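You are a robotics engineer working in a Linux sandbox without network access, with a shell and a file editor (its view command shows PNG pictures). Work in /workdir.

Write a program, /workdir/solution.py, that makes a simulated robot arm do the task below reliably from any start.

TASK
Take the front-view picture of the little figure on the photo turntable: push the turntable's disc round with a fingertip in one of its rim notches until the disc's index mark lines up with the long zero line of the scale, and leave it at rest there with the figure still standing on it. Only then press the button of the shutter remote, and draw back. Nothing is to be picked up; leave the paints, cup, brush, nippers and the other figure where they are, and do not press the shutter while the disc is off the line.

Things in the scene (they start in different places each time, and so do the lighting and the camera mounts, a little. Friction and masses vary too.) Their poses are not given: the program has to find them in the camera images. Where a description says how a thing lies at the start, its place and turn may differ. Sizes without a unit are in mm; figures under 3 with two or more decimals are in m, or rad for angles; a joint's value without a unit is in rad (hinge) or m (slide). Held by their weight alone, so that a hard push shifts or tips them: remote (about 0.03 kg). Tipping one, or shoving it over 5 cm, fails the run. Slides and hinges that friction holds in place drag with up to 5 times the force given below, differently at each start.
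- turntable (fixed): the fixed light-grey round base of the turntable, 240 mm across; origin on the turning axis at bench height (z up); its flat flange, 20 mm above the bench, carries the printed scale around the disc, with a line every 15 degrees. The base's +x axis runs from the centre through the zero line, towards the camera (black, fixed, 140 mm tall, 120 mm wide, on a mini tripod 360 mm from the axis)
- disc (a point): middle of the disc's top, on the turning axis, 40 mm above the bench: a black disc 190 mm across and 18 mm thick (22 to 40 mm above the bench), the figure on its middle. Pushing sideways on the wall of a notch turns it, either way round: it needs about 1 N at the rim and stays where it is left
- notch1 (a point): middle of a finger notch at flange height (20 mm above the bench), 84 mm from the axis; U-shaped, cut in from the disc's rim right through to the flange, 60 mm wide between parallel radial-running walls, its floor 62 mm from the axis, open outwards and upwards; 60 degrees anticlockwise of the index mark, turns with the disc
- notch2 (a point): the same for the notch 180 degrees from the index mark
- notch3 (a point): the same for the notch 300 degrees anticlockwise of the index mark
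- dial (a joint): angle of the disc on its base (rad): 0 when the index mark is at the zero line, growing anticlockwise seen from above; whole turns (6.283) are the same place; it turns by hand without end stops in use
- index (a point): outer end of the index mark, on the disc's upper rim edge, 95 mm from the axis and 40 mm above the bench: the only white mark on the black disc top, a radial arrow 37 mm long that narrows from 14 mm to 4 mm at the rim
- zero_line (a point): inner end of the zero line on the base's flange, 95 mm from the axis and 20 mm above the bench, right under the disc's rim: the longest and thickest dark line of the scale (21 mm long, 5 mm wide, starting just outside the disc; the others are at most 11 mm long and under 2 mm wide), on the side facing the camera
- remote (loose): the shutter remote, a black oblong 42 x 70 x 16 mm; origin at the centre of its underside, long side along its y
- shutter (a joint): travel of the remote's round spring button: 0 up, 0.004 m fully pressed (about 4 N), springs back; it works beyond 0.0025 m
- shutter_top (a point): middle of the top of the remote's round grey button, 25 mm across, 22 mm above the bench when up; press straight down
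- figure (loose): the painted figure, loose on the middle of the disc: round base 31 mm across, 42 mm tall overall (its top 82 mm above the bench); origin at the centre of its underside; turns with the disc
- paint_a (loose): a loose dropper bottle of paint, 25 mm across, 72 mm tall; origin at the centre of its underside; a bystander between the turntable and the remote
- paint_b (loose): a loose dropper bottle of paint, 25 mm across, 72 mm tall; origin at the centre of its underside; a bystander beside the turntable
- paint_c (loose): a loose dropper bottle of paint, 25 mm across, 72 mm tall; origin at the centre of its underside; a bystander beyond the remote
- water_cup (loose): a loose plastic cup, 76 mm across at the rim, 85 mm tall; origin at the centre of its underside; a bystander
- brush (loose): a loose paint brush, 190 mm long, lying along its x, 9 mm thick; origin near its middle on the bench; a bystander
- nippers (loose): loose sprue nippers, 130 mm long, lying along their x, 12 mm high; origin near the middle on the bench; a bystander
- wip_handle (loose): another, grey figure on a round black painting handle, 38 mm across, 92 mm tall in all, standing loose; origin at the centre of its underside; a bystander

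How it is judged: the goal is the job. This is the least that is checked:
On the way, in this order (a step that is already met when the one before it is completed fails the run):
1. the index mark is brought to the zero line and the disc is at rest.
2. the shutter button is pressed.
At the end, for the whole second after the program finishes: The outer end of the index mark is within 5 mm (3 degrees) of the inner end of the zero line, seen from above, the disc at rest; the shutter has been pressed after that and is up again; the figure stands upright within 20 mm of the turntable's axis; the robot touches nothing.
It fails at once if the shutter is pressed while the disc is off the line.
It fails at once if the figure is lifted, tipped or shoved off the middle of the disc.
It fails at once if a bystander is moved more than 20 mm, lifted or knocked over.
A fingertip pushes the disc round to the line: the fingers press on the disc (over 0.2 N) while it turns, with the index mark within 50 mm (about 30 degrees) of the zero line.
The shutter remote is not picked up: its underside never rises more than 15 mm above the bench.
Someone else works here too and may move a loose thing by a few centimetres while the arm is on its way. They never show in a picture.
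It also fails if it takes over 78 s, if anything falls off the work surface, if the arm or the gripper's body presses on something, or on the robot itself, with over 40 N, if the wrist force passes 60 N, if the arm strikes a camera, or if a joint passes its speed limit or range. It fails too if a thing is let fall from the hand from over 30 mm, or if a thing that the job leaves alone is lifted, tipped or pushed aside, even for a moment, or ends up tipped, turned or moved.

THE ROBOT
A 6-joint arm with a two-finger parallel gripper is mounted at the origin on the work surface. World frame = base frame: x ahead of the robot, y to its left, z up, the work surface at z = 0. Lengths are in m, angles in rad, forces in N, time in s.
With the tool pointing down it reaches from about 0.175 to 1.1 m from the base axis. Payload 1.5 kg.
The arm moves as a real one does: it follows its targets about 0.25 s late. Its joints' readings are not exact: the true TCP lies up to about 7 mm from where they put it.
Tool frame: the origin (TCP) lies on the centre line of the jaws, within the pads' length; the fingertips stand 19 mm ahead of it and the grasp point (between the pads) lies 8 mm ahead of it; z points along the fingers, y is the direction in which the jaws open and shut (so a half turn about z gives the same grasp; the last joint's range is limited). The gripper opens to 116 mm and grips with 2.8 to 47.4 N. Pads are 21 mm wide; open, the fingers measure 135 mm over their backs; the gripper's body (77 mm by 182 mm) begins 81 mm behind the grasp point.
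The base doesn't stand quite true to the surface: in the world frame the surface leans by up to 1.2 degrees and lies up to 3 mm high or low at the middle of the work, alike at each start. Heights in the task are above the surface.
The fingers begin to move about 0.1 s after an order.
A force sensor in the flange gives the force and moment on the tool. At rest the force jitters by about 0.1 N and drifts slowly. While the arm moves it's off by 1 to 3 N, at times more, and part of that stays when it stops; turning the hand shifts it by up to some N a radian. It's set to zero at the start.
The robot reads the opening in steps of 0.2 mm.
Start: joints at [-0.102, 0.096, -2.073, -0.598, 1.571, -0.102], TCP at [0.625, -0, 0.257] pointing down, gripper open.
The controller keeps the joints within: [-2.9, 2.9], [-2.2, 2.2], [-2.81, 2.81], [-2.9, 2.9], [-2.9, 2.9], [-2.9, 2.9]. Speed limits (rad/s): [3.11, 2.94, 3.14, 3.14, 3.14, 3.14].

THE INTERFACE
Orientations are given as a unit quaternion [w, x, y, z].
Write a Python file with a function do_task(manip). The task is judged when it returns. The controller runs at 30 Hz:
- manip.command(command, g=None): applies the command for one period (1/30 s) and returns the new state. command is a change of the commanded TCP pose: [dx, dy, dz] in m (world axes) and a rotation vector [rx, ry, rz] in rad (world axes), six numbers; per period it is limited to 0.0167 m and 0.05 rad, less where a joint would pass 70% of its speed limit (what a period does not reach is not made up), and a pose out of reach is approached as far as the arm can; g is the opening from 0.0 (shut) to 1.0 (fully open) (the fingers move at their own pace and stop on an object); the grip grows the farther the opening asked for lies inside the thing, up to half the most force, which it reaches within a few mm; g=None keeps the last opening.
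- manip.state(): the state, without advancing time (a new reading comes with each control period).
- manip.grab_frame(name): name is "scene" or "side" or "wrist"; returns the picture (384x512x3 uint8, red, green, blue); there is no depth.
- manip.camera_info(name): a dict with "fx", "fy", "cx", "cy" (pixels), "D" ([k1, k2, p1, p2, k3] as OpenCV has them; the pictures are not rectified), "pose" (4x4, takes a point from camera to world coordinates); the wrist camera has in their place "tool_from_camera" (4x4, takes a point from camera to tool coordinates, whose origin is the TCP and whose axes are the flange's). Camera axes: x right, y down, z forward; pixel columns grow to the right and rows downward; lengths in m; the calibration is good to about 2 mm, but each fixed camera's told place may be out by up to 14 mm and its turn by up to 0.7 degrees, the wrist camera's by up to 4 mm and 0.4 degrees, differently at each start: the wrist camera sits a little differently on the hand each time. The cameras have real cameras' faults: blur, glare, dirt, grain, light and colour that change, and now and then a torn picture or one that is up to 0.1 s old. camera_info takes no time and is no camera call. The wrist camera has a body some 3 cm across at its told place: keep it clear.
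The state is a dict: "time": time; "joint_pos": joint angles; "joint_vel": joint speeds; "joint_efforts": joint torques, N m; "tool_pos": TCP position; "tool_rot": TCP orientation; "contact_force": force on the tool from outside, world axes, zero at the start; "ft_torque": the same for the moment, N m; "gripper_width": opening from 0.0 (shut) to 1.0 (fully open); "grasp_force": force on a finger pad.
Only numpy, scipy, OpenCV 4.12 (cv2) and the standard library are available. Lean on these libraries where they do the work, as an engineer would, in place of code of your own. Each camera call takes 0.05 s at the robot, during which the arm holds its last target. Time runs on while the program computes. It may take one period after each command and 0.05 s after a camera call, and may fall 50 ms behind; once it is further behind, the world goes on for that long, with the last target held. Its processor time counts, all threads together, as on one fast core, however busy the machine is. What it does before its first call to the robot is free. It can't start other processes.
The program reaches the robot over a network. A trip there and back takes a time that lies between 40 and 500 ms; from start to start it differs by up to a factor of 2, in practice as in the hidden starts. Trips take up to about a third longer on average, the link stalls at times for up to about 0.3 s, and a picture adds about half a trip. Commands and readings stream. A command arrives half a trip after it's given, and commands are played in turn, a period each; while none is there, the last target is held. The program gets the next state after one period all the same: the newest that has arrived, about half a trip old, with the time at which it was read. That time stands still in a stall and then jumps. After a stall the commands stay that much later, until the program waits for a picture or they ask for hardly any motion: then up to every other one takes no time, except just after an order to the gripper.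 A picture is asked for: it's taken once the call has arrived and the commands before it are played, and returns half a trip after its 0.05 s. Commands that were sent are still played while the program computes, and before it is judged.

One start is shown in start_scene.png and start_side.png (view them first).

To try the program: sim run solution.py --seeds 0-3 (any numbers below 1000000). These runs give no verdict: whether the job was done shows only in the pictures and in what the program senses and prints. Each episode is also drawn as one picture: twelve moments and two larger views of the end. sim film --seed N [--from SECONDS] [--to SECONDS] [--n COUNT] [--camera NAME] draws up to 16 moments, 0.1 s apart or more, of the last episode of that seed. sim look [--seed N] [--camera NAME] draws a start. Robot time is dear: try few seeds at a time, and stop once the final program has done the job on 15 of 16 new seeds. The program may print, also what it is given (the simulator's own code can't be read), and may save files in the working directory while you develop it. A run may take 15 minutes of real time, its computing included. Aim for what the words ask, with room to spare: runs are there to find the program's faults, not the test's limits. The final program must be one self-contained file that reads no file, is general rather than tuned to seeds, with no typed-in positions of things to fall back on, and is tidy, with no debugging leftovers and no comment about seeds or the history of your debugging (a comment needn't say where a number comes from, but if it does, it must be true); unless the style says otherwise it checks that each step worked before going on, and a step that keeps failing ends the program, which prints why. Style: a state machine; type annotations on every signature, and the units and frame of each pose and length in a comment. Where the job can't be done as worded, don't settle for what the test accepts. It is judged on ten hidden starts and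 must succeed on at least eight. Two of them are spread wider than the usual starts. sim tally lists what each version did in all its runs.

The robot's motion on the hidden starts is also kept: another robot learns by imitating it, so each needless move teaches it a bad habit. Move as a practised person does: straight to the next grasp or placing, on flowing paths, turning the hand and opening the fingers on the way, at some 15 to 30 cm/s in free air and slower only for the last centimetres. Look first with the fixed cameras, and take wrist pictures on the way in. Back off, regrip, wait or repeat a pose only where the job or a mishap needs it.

View /workdir/start_scene.png

View /workdir/start_side.png

```bash
cd /workdir; ls -la; sim --help; sim run --help; sim look --help; sim film --help; nproc; python3 -V
```

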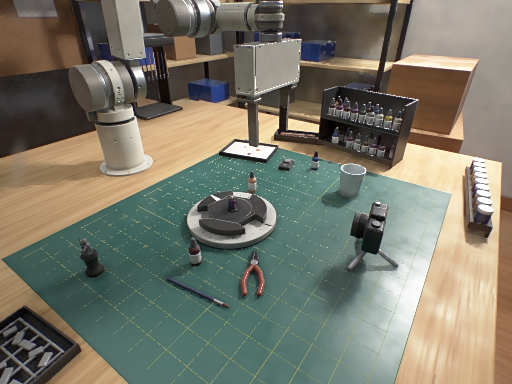

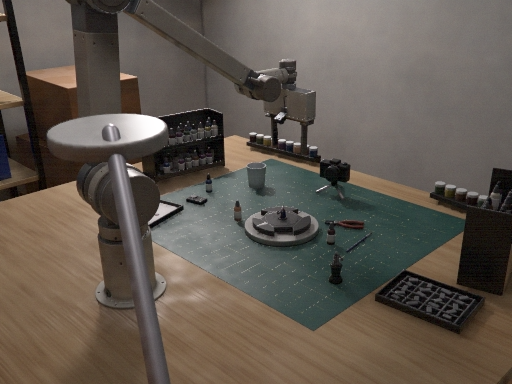

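```text
total 560
drwxr-xr-x  3 agent agent   4096 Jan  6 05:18 .
drwxr-xr-x 23 root  root    4096 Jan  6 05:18 ..
drwxr-xr-x  2 agent agent   4096 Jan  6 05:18 pics
-rw-r--r--  1 agent agent 266623 Jan  1  1970 start_scene.png
-rw-r--r--  1 agent agent 289650 Jan  1  1970 start_side.png
usage: sim [-h] {run,look,film,tally} ...

positional arguments:
  {run,look,film,tally}

options:
  -h, --help            show this help message and exit
usage: sim run [-h] [--seeds SEEDS] [--film] program

positional arguments:
  program

options:
  -h, --help     show this help message and exit
  --seeds SEEDS
  --film
usage: sim look [-h] [--seed SEED] [--camera CAMERA]

options:
  -h, --help       show this help message and exit
  --seed SEED
  --camera CAMERA
usage: sim film [-h] [--seed SEED] [--from START] [--to STOP] [--n N]
                [--camera CAMERA]

options:
  -h, --help       show this help message and exit
  --seed SEED
  --from START
  --to STOP
  --n N
  --camera CAMERA
4
Python 3.13.15
```

```bash
cd /workdir; sim look --seed 1; sim look --seed 1 --camera wrist; ls -la pics; sim tally
cat > probe.py <<'E'
import numpy as np, cv2, pickle, time
def do_task(m):
    s=m.state(); print(s)
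    d={}
    for n in ['scene','side','wrist']:
        d[n]=(m.grab_frame(n), m.camera_info(n)); print(n,d[n][1], m.state()['time'])
    d['state']=s
    import os
    k=len([f for f in os.listdir('/workdir/data') if f.startswith('start')])
    pickle.dump(d,open(f'/workdir/data/start{k}.pkl','wb'))
E
mkdir -p data; time sim run probe.py --seeds 0-0
```

```text
picture: /workdir/pics/look_1.png
picture: /workdir/pics/look_2.png
total 564
drwxr-xr-x 2 agent agent   4096 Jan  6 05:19 .
drwxr-xr-x 3 agent agent   4096 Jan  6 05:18 ..
-rw-r--r-- 1 agent agent 279672 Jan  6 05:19 look_1.png
-rw-r--r-- 1 agent agent 285540 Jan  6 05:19 look_2.png
no runs yet
seed 0: ran (1.97 s)
  peaks (forces smoothed over 0.04 s; joint_speed as a share of its limit): {'wrist_N': 0.02, 'joint_speed': 0.0}
  printed:
    {'time': 0.0, 'joint_pos': array([-0.10249176,  0.09601069, -2.07383324, -0.5974749 ,  1.5708121 ,
           -0.10250575]), 'joint_vel': array([ 3.79810905e-04, -4.67117662e-04, -6.67102643e-04, -1.43613979e-03,
           -9.01993146e-04,  7.81117778e-05]), 'joint_efforts': array([-4.10056140e-01, -2.83598936e+01,  1.64598462e+01, -2.38301098e+00,
           -2.30912143e-02,  3.99684554e-03]), 'tool_pos': array([6.24553454e-01, 2.40587971e-05, 2.56684990e-01]), 'tool_rot': array([-8.83039301e-05,  9.99999691e-01,  6.98602019e-06, -7.81413720e-04]), 'contact_force': array([0., 0., 0.]), 'ft_torque': array([-6.07075705e-05, -8.54174912e-04,  5.16699287e-04]), 'grasp_force': 0.0, 'gripper_width': 1.0006033442509914}
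    scene {'fx': 305.52, 'fy': 305.52, 'cx': 260.46, 'cy': 193.34, 'D': array([0., 0., 0., 0., 0.]), 'pose': array([[ 0.84273382,  0.28819212, -0.45469221,  0.96349093],
           [ 0.53820777, -0.43301659,  0.72306918, -0.5890843 ],
           [ 0.01149357, -0.85407373, -0.52002496,  0.51835395],
           [ 0.        ,  0.        ,  0.        ,  1.        ]])} 0.175
    side {'fx': 565.84, 'fy': 565.84, 'cx': 263.1, 'cy': 198.62, 'D': array([0.0956, 0.    , 0.    , 0.    , 0.    ]), 'pose': array([[ 0.70612748, -0.2744859 ,  0.65271852, -0.67763246],
           [-0.70799922, -0.25936945,  0.65685964, -1.21028165],
           [-0.01100347, -0.92595085, -0.3774837 ,  0.76261277],
           [ 0.        ,  0.        ,  0.        ,  1.        ]])} 0.3917
    wrist {'fx': 391.672, 'fy': 391.672, 'cx': 253.02800000000002, 'cy': 173.652, 'D': array([0., 0., 0., 0., 0.]), 'tool_from_camera': array([[-1.95631775e-04, -9.61895173e-01, -2.73418430e-01,
             8.20906671e-02],
           [ 9.99999680e-01,  2.38728868e-05, -7.99488634e-04,
            -1.92896064e-02],
           [ 7.75551545e-04, -2.73418499e-01,  9.61894861e-01,
            -1.59587504e-01],
           [ 0.00000000e+00,  0.00000000e+00,  0.00000000e+00,
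             1.00000000e+00]])} 0.6167
1 run

real	0m3.737s
user	0m0.026s
sys	0m0.013s
```

```bash
cd /workdir; ls -la . data pics; for s in 2 3 4 5 6 7; do sim look --seed $s; done
```

View /workdir/pics/look_1.png

View /workdir/pics/look_2.png

```text
.:
total 568
drwxr-xr-x  4 agent agent   4096 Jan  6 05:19 .
drwxr-xr-x 23 root  root    4096 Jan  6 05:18 ..
drwxr-xr-x  2 agent agent   4096 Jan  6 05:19 data
drwxr-xr-x  2 agent agent   4096 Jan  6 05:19 pics
-rw-r--r--  1 agent agent    382 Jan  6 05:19 probe.py
-rw-r--r--  1 agent agent 266623 Jan  1  1970 start_scene.png
-rw-r--r--  1 agent agent 289650 Jan  1  1970 start_side.png

data:
total 1740
drwxr-xr-x 2 agent agent    4096 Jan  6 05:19 .
drwxr-xr-x 4 agent agent    4096 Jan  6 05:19 ..
-rw-r--r-- 1 agent agent 1771309 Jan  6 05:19 start0.pkl

pics:
total 564
drwxr-xr-x 2 agent agent   4096 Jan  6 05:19 .
drwxr-xr-x 4 agent agent   4096 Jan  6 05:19 ..
-rw-r--r-- 1 agent agent 279672 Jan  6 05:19 look_1.png
-rw-r--r-- 1 agent agent 285540 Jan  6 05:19 look_2.png
picture: /workdir/pics/look_3.png
picture: /workdir/pics/look_4.png
picture: /workdir/pics/look_5.png
picture: /workdir/pics/look_6.png
picture: /workdir/pics/look_7.png
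picture: /workdir/pics/look_8.png
```

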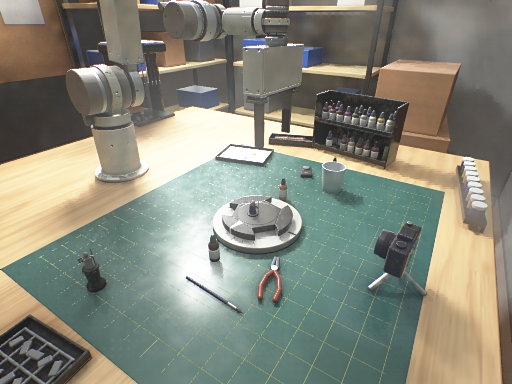

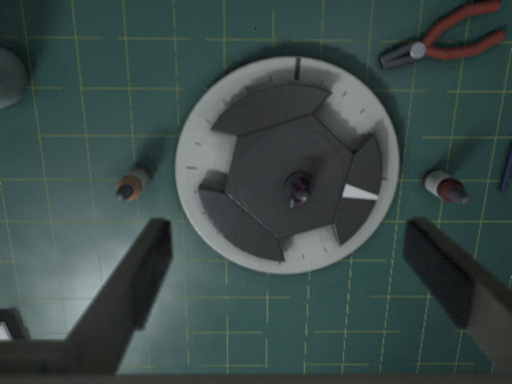

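```bash
cd /workdir; for s in 2 3 4 5 6 7; do sim look --seed $s --camera wrist; done; python3 -c "
import cv2,numpy as np
im=[cv2.imread(f'pics/look_{i}.png') for i in range(3,15)]
cv2.imwrite('a.png',np.vstack([np.hstack(im[i:i+3]) for i in (0,3)]))
cv2.imwrite('b.png',np.vstack([np.hstack(im[i:i+3]) for i in (6,9)]))"
```

View /workdir/a.png

View /workdir/b.png

```text
picture: /workdir/pics/look_9.png
picture: /workdir/pics/look_10.png
picture: /workdir/pics/look_11.png
picture: /workdir/pics/look_12.png
picture: /workdir/pics/look_13.png
picture: /workdir/pics/look_14.png
```

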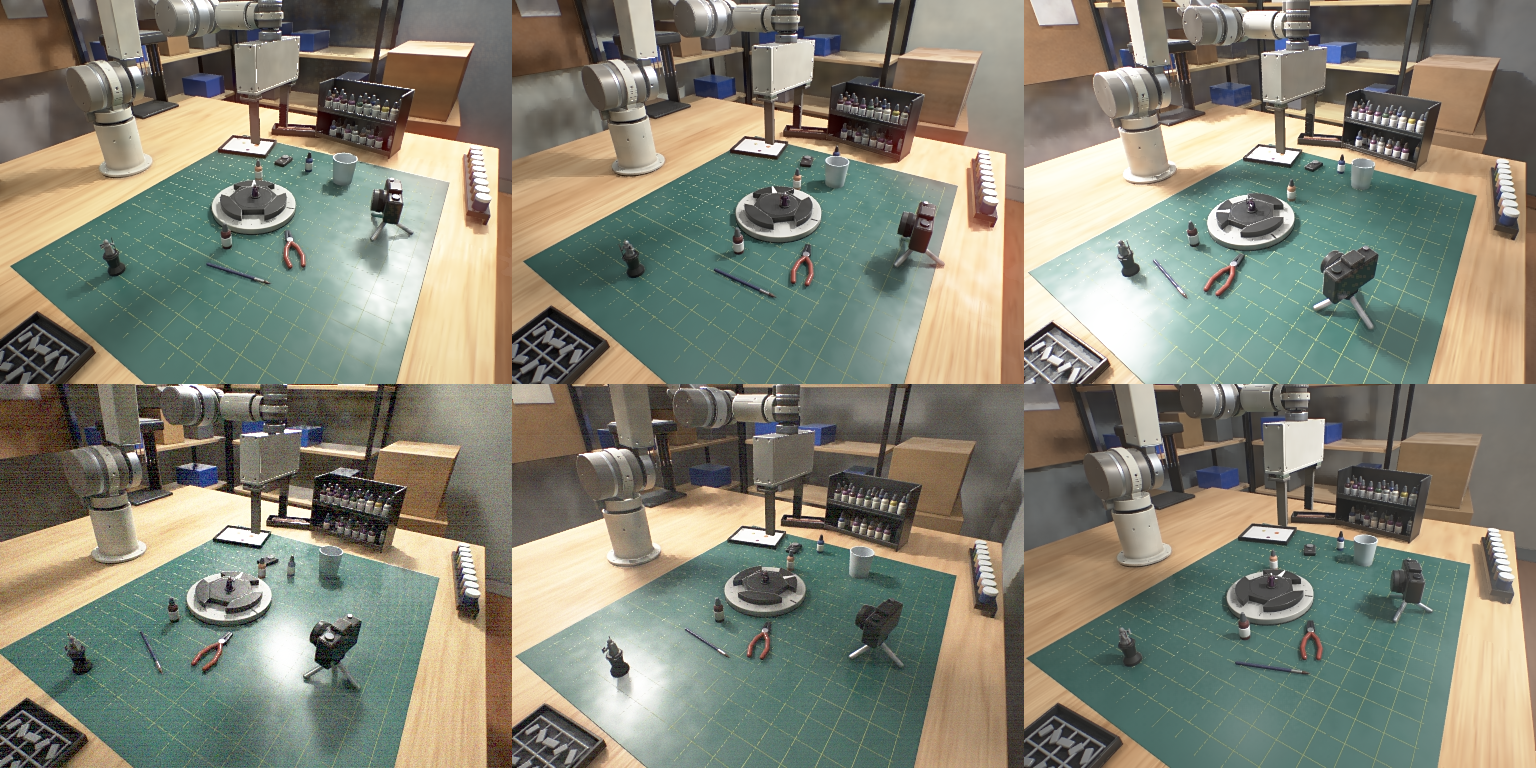

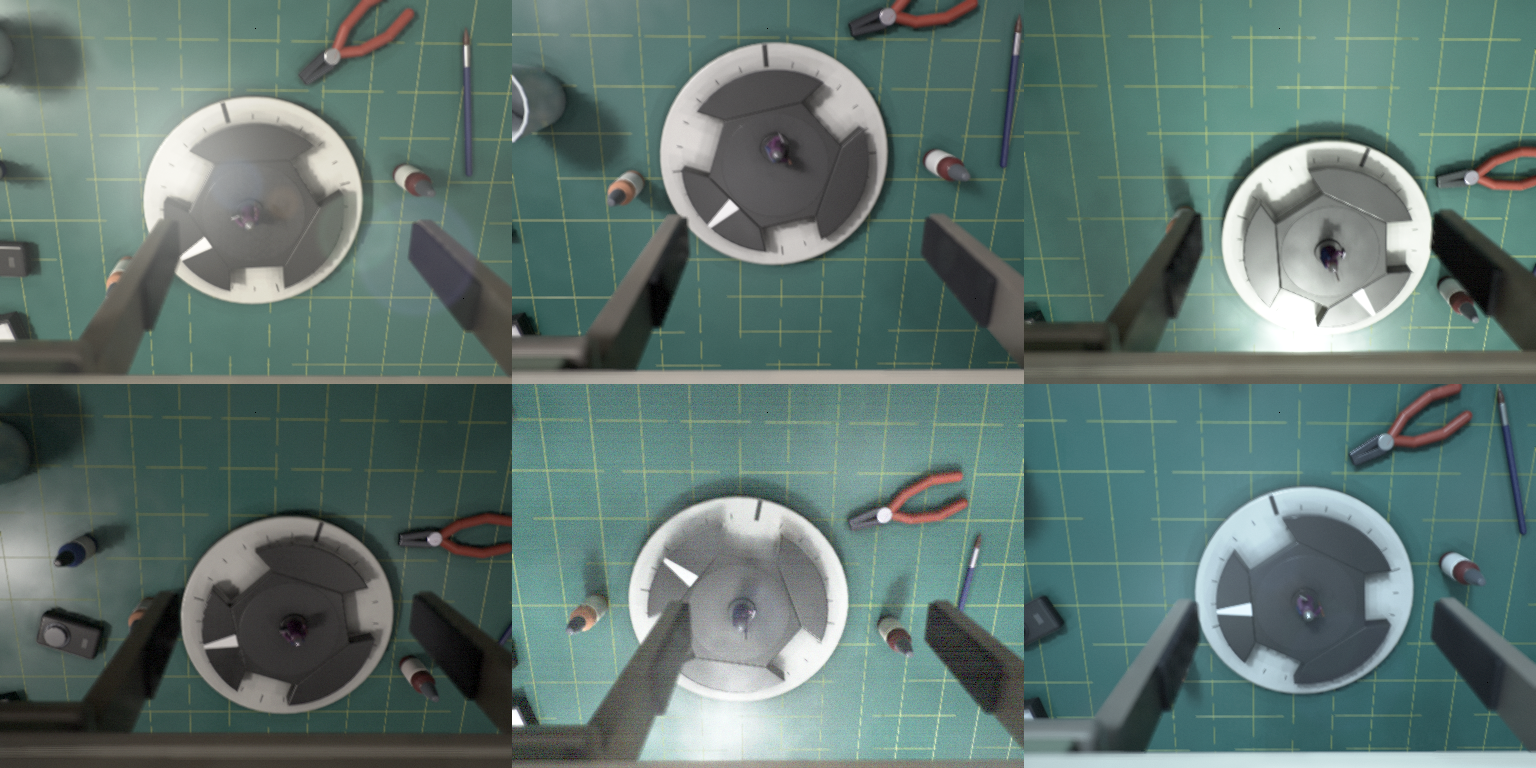

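```bash
cd /workdir; rm data/*; sed -i "s/; print(s)//; s/; print(n,d\[n\]\[1\], m.state()\['time'\])/; print(n,m.state()['time'],end=' ')/" probe.py
for s in $(seq 0 19); do sim run probe.py --seeds $s-$s | grep -v -e peaks -e printed -e '1 run' | tr '\n' ' '; echo; done
python3 -c "
import pickle,numpy as np,cv2
np.set_printoptions(precision=4,suppress=True,linewidth=200)
D=[pickle.load(open(f'data/start{i}.pkl','rb')) for i in range(20)]
for d in D:
    w=d['wrist'][1]; print(w['fx'],w['cx'],w['cy'],w['D'],w['tool_from_camera'][:3,3],w['tool_from_camera'][:3,2],d['scene'][1]['fx'],d['scene'][1]['pose'][:3,3],d['side'][1]['pose'][:3,3])
for n in ['wrist','side']:
  cv2.imwrite(n+'.png',np.vstack([np.hstack([d[n][0][...,::-1] for d in D[i:i+4]]) for i in (8,12,16)]))
d=D[1];cv2.imwrite('a.png',cv2.resize(d['wrist'][0][...,::-1],None,fx=3,fy=3,interpolation=cv2.INTER_CUBIC))
"
```

View /workdir/wrist.png

View /workdir/side.png

View /workdir/a.png

```text
seed 0: ran (1.97 s)     scene 0.175 side 0.3917 wrist 0.6167  
seed 1: ran (1.93 s)     scene 0.15 side 0.3667 wrist 0.5667  
seed 2: ran (2.04 s)     scene 0.1833 side 0.425 wrist 0.675  
seed 3: ran (1.85 s)     scene 0.1333 side 0.325 wrist 0.5083  
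seed 4: ran (2.08 s)     scene 0.2 side 0.4417 wrist 0.7167  
seed 5: ran (1.9 s)     scene 0.15 side 0.3417 wrist 0.5583  
seed 6: ran (1.88 s)     scene 0.1417 side 0.3417 wrist 0.5333  
seed 7: ran (1.96 s)     scene 0.1583 side 0.3833 wrist 0.6083  
seed 8: ran (1.87 s)     scene 0.1583 side 0.3417 wrist 0.5333  
seed 9: ran (2.09 s)     scene 0.2 side 0.4583 wrist 0.725  
seed 10: ran (1.94 s)     scene 0.1583 side 0.375 wrist 0.5917  
seed 11: ran (1.89 s)     scene 0.15 side 0.3417 wrist 0.5417  
seed 12: ran (1.95 s)     scene 0.1667 side 0.375 wrist 0.6  
seed 13: ran (2.01 s)     scene 0.1667 side 0.425 wrist 0.65  
seed 14: ran (1.87 s)     scene 0.15 side 0.3333 wrist 0.5167  
seed 15: ran (2.01 s)     scene 0.1833 side 0.4083 wrist 0.6417  
seed 16: ran (1.85 s)     scene 0.1417 side 0.3167 wrist 0.5083  
seed 17: ran (1.95 s)     scene 0.1583 side 0.375 wrist 0.6  
seed 18: ran (1.86 s)     scene 0.1417 side 0.325 wrist 0.5167  
seed 19: ran (1.99 s)     scene 0.175 side 0.4 wrist 0.6333  
391.672 253.02800000000002 173.652 [0. 0. 0. 0. 0.] [ 0.0821 -0.0193 -0.1596] [-0.2734 -0.0008  0.9619] 305.52 [ 0.9635 -0.5891  0.5184] [-0.6776 -1.2103  0.7626]
391.672 253.02800000000002 173.652 [0. 0. 0. 0. 0.] [ 0.0821 -0.0193 -0.1596] [-0.2734 -0.0008  0.9619] 305.52 [ 0.9702 -0.6095  0.4735] [-0.6782 -1.1968  0.7793]
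391.672 253.02800000000002 173.652 [0. 0. 0. 0. 0.] [ 0.0821 -0.0193 -0.1596] [-0.2734 -0.0008  0.9619] 305.52 [ 0.9796 -0.5746  0.4955] [-0.6789 -1.1892  0.8031]
391.672 253.02800000000002 173.652 [0. 0. 0. 0. 0.] [ 0.0821 -0.0193 -0.1596] [-0.2734 -0.0008  0.9619] 305.52 [ 0.9821 -0.5897  0.498 ] [-0.6983 -1.1789  0.7677]
391.672 253.02800000000002 173.652 [0. 0. 0. 0. 0.] [ 0.0821 -0.0193 -0.1596] [-0.2734 -0.0008  0.9619] 305.52 [ 0.9779 -0.5673  0.5054] [-0.6633 -1.2281  0.7933]
391.672 253.02800000000002 173.652 [0. 0. 0. 0. 0.] [ 0.0821 -0.0193 -0.1596] [-0.2734 -0.0008  0.9619] 305.52 [ 0.9737 -0.5966  0.5023] [-0.7003 -1.2003  0.7877]
391.672 253.02800000000002 173.652 [0. 0. 0. 0. 0.] [ 0.0821 -0.0193 -0.1596] [-0.2734 -0.0008  0.9619] 305.52 [ 0.9673 -0.5897  0.5102] [-0.6807 -1.2011  0.7826]
391.672 253.02800000000002 173.652 [0. 0. 0. 0. 0.] [ 0.0821 -0.0193 -0.1596] [-0.2734 -0.0008  0.9619] 305.52 [ 0.9537 -0.5971  0.4753] [-0.6973 -1.21    0.7872]
391.672 253.02800000000002 173.652 [0. 0. 0. 0. 0.] [ 0.0821 -0.0193 -0.1596] [-0.2734 -0.0008  0.9619] 305.52 [ 1.0001 -0.5849  0.4743] [-0.6664 -1.2132  0.8076]
391.672 253.02800000000002 173.652 [0. 0. 0. 0. 0.] [ 0.0821 -0.0193 -0.1596] [-0.2734 -0.0008  0.9619] 305.52 [ 0.9661 -0.5771  0.4875] [-0.666  -1.1916  0.783 ]
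391.672 253.02800000000002 173.652 [0. 0. 0. 0. 0.] [ 0.0821 -0.0193 -0.1596] [-0.2734 -0.0008  0.9619] 305.52 [ 0.9669 -0.5765  0.5008] [-0.6634 -1.1839  0.806 ]
391.672 253.02800000000002 173.652 [0. 0. 0. 0. 0.] [ 0.0821 -0.0193 -0.1596] [-0.2734 -0.0008  0.9619] 305.52 [ 0.9568 -0.5701  0.4977] [-0.668  -1.2141  0.8138]
391.672 253.02800000000002 173.652 [0. 0. 0. 0. 0.] [ 0.0821 -0.0193 -0.1596] [-0.2734 -0.0008  0.9619] 305.52 [ 0.9679 -0.5767  0.5071] [-0.6973 -1.1889  0.8026]
391.672 253.02800000000002 173.652 [0. 0. 0. 0. 0.] [ 0.0821 -0.0193 -0.1596] [-0.2734 -0.0008  0.9619] 305.52 [ 0.9847 -0.5831  0.5026] [-0.6898 -1.2056  0.8014]
391.672 253.02800000000002 173.652 [0. 0. 0. 0. 0.] [ 0.0821 -0.0193 -0.1596] [-0.2734 -0.0008  0.9619] 305.52 [ 0.98   -0.5924  0.4927] [-0.6875 -1.2134  0.7816]
391.672 253.02800000000002 173.652 [0. 0. 0. 0. 0.] [ 0.0821 -0.0193 -0.1596] [-0.2734 -0.0008  0.9619] 305.52 [ 0.9628 -0.6117  0.4808] [-0.6834 -1.1949  0.7949]
391.672 253.02800000000002 173.652 [0. 0. 0. 0. 0.] [ 0.0821 -0.0193 -0.1596] [-0.2734 -0.0008  0.9619] 305.52 [ 0.9902 -0.585   0.4799] [-0.6607 -1.2246  0.7721]
391.672 253.02800000000002 173.652 [0. 0. 0. 0. 0.] [ 0.0821 -0.0193 -0.1596] [-0.2734 -0.0008  0.9619] 305.52 [ 0.9804 -0.5951  0.5007] [-0.6875 -1.2175  0.772 ]
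391.672 253.02800000000002 173.652 [0. 0. 0. 0. 0.] [ 0.0821 -0.0193 -0.1596] [-0.2734 -0.0008  0.9619] 305.52 [ 0.9759 -0.5824  0.477 ] [-0.6919 -1.1963  0.8003]
391.672 253.02800000000002 173.652 [0. 0. 0. 0. 0.] [ 0.0821 -0.0193 -0.1596] [-0.2734 -0.0008  0.9619] 305.52 [ 0.9898 -0.5871  0.4886] [-0.6753 -1.2072  0.7877]
```

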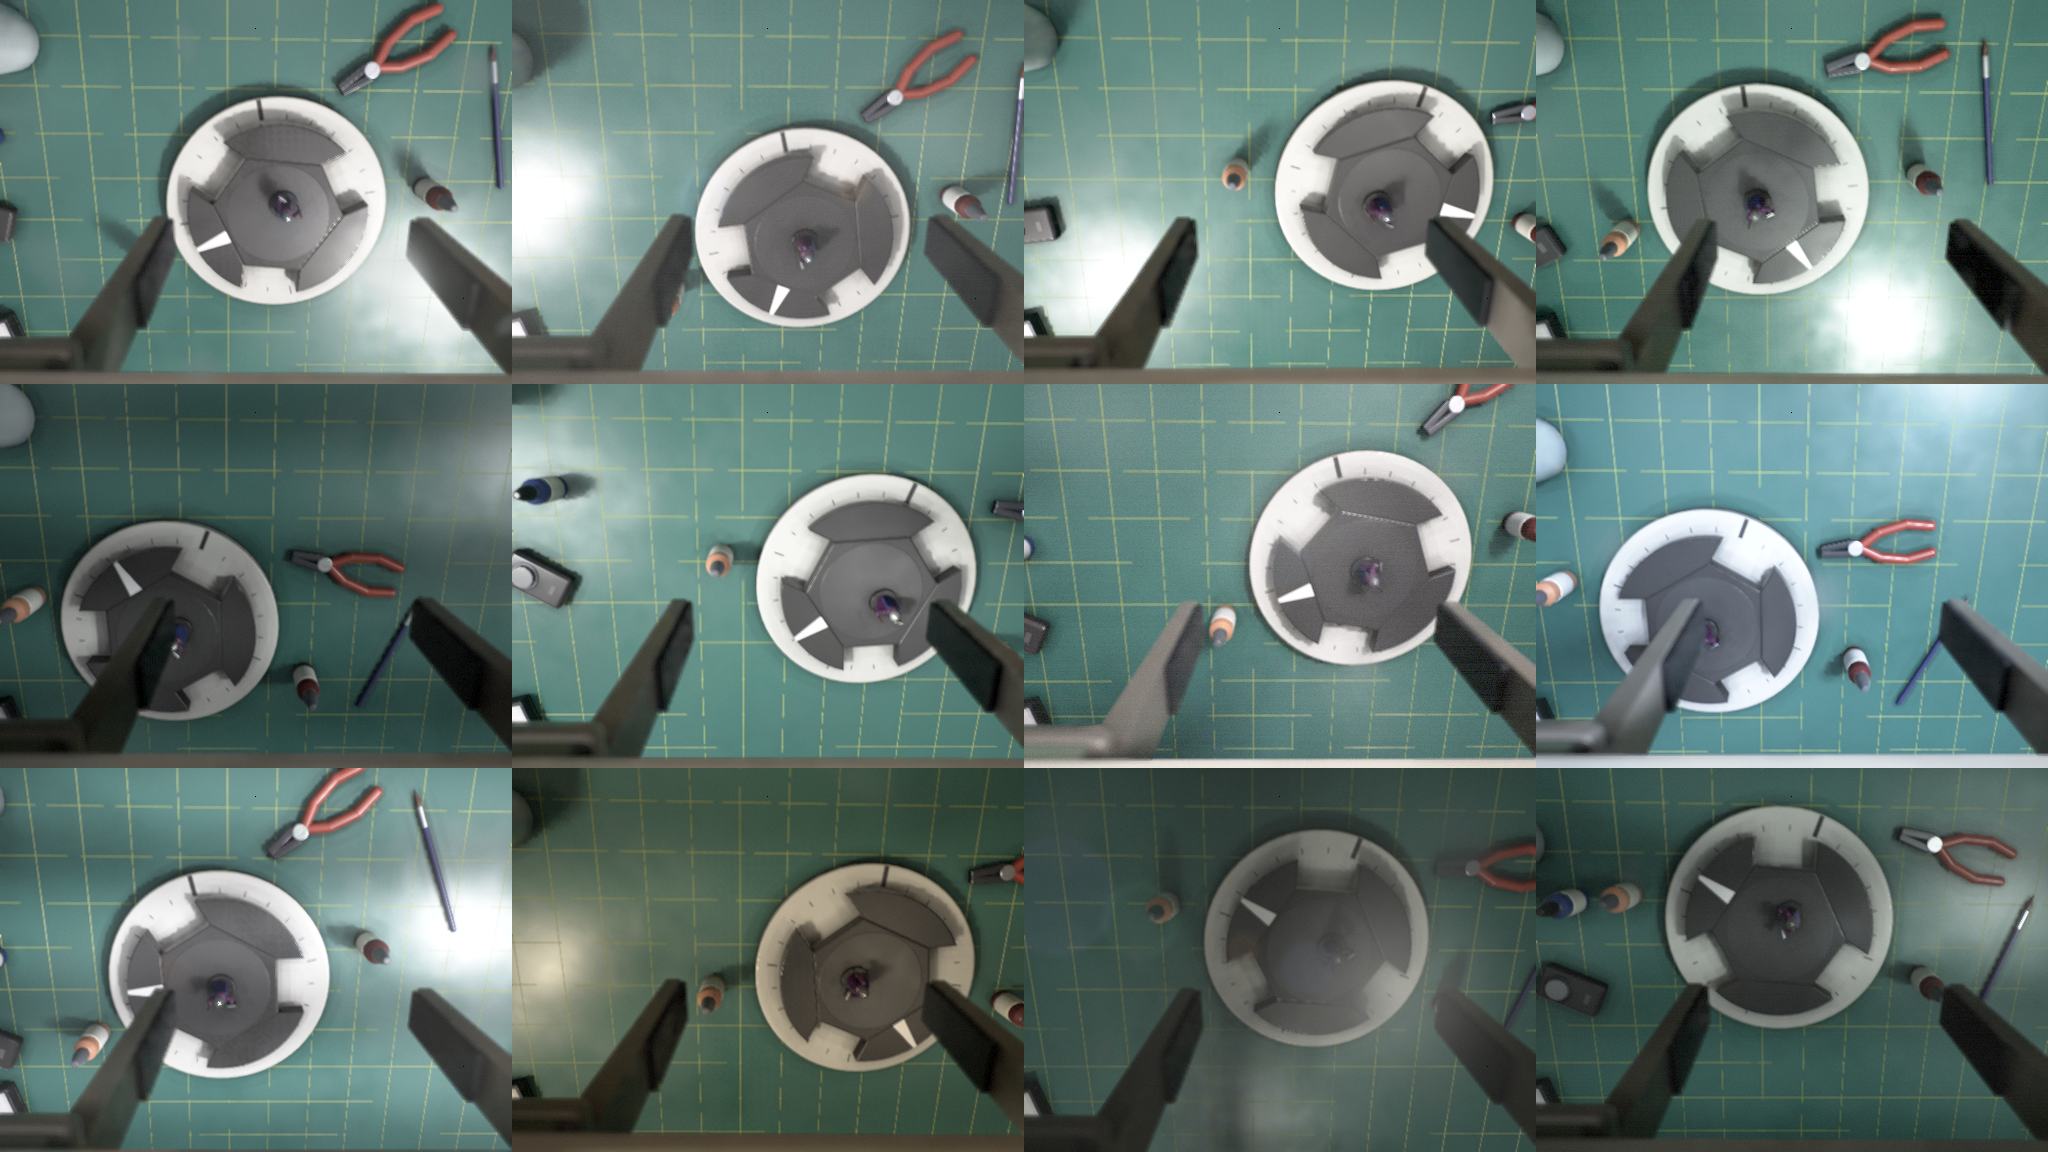

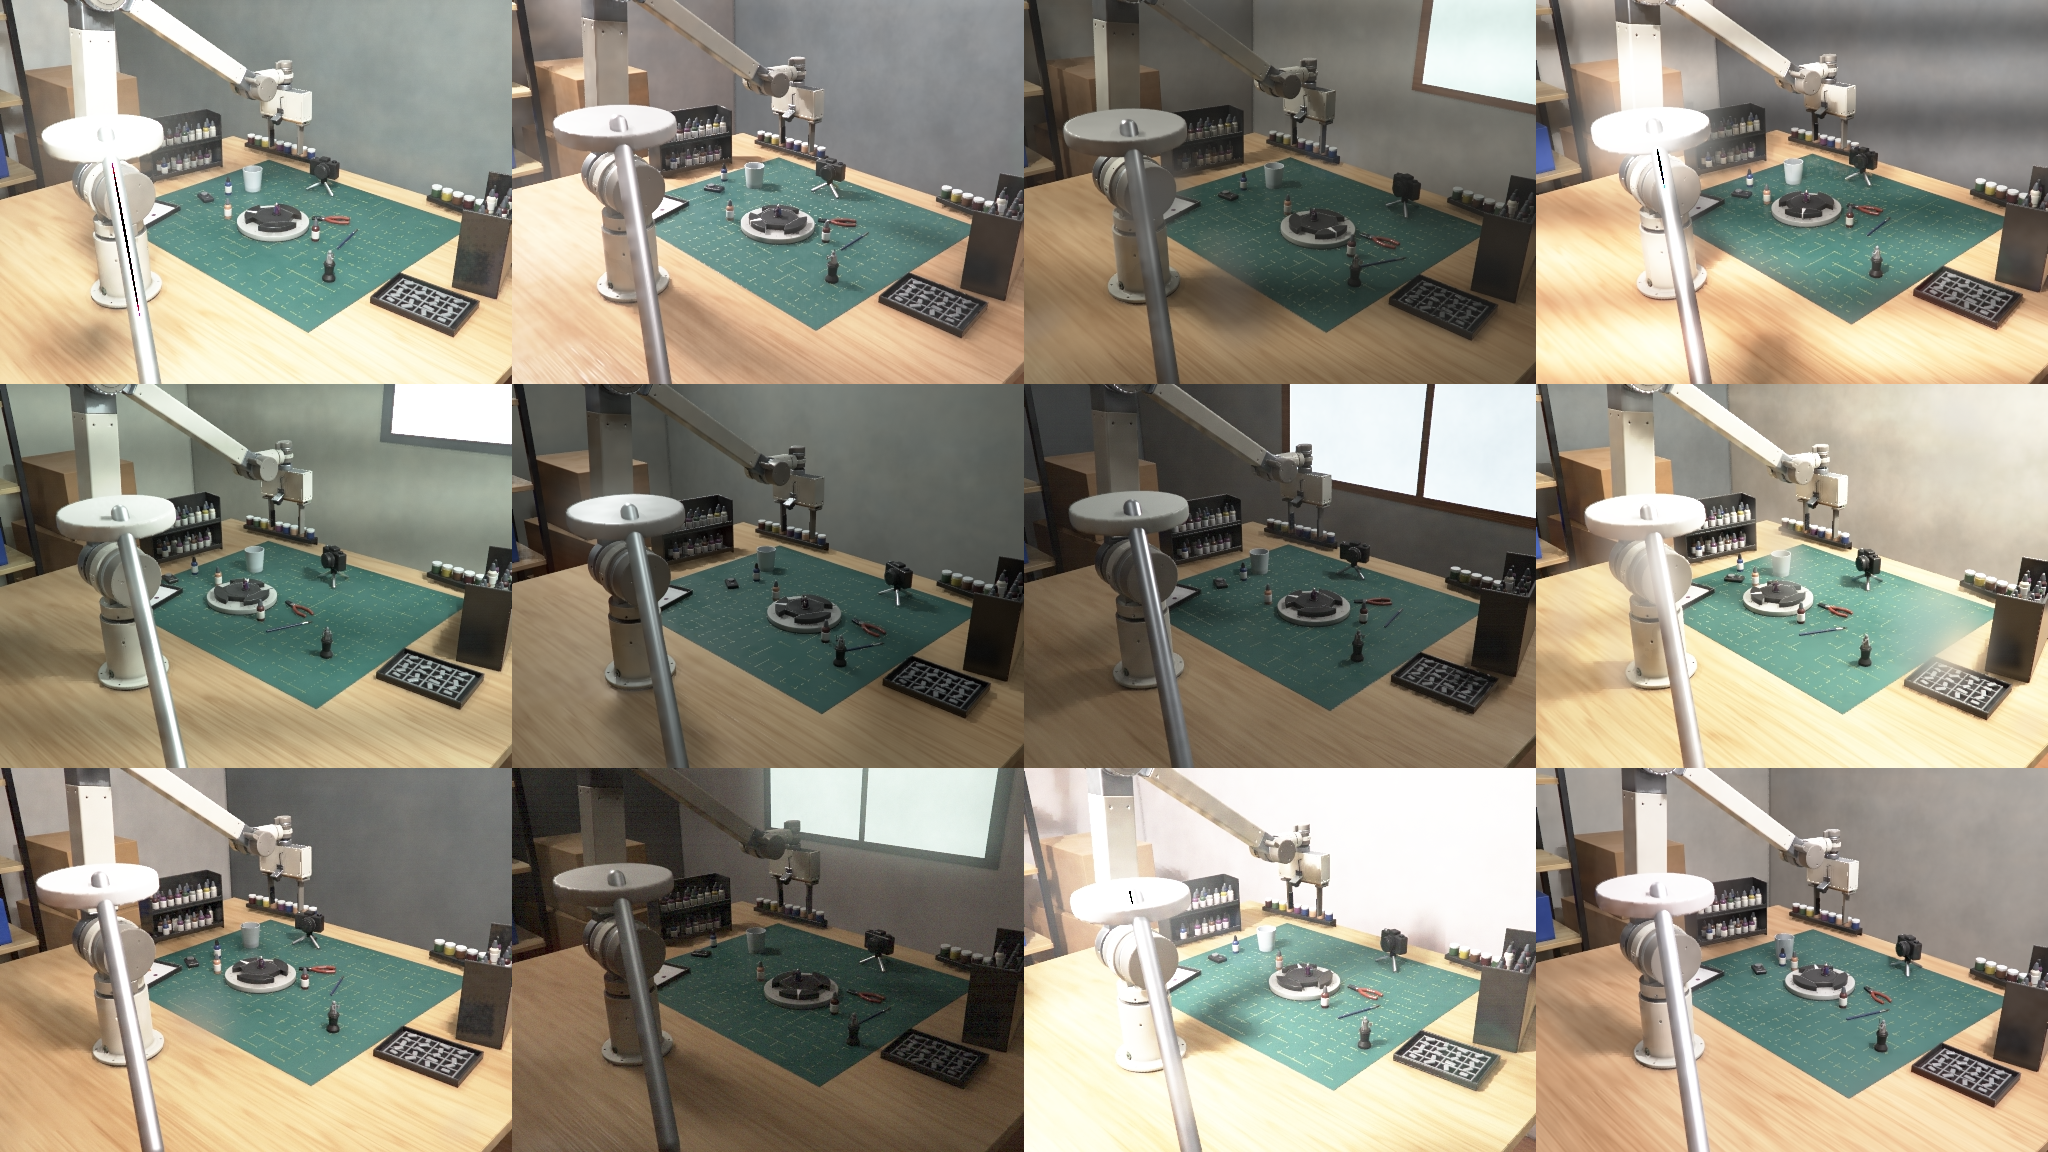

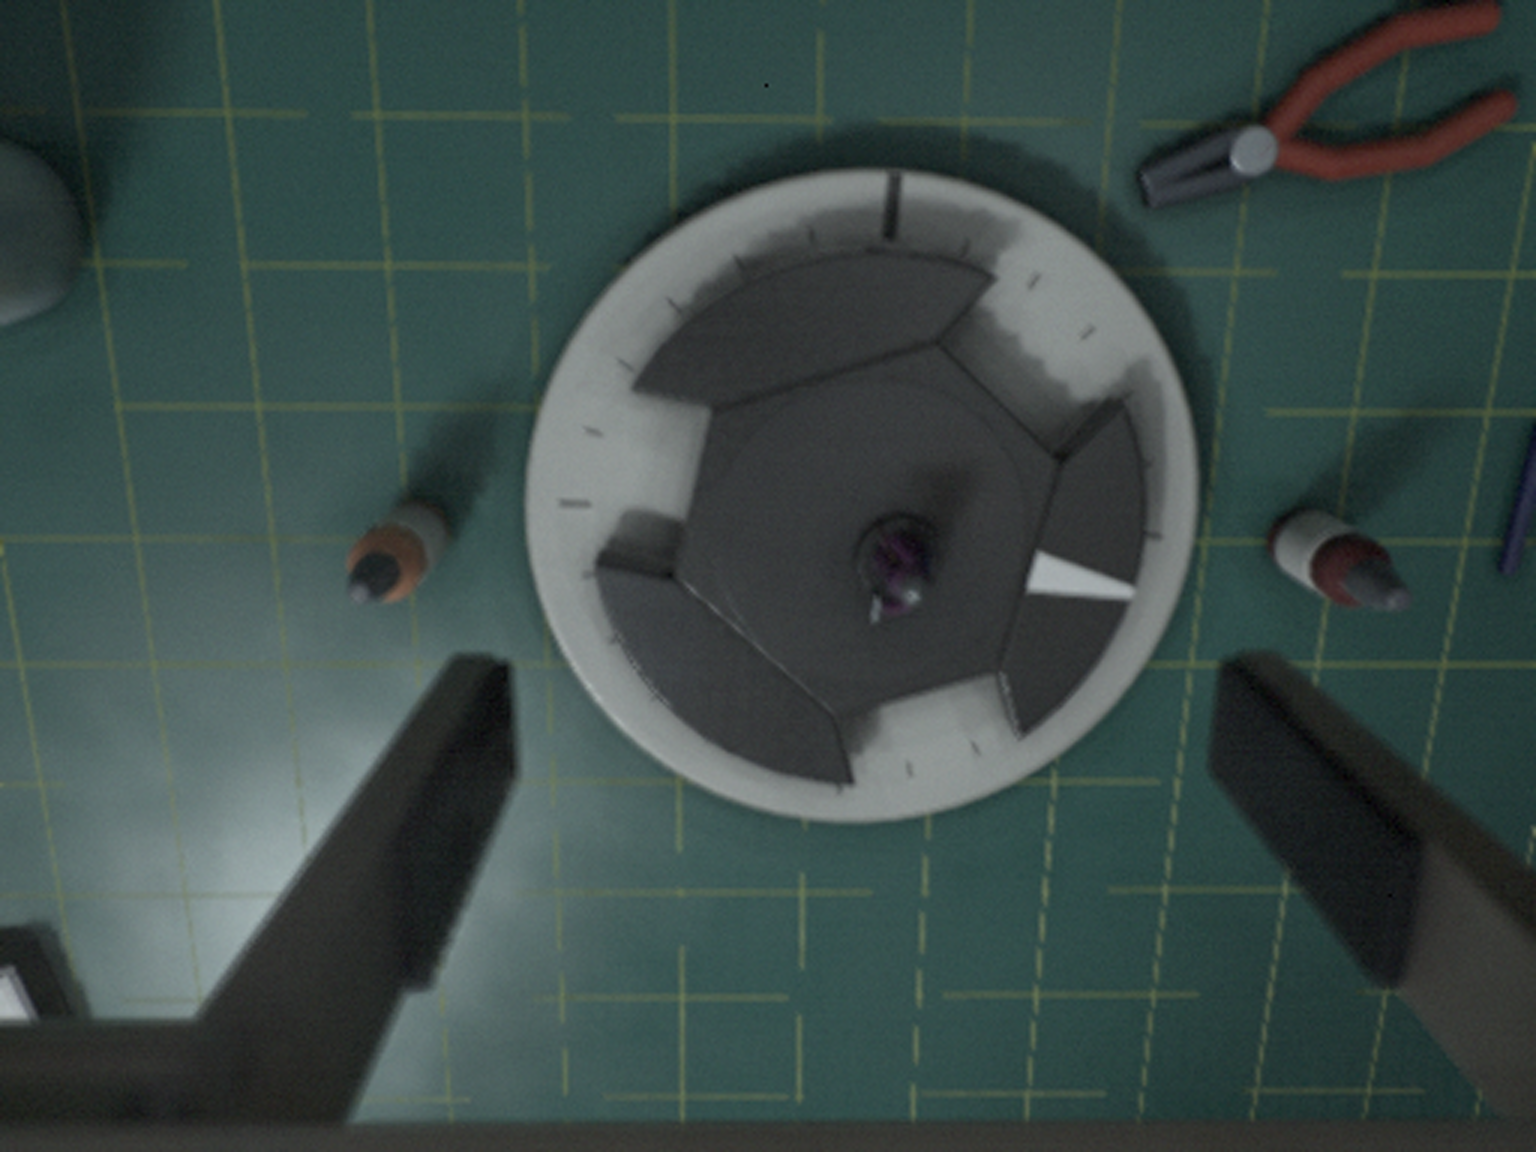

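```bash
cd /workdir; cat > rect.py <<'E'
import pickle,numpy as np,cv2
D=[pickle.load(open(f'data/start{i}.pkl','rb')) for i in range(20)]
def rect(img,c,z=0.01,res=0.002):
    K=np.array([[c['fx'],0,c['cx']],[0,c['fy'],c['cy']],[0,0,1]])
    img=cv2.undistort(img,K,c['D'])
    P=K@np.linalg.inv(c['pose'])[:3]
    A=np.array([[res,0,0.3],[0,-res,0.65],[0,0,z],[0,0,1]])
    return cv2.warpPerspective(img,P@A,(250,280),flags=cv2.INTER_CUBIC|cv2.WARP_INVERSE_MAP)
t=[np.hstack([rect(*d['scene']),rect(*d['side'])])[...,::-1] for d in D]
cv2.imwrite('a.png',np.vstack([np.hstack(t[i:i+4]) for i in range(0,20,4)]))
E
python3 rect.py
```

View /workdir/a.png

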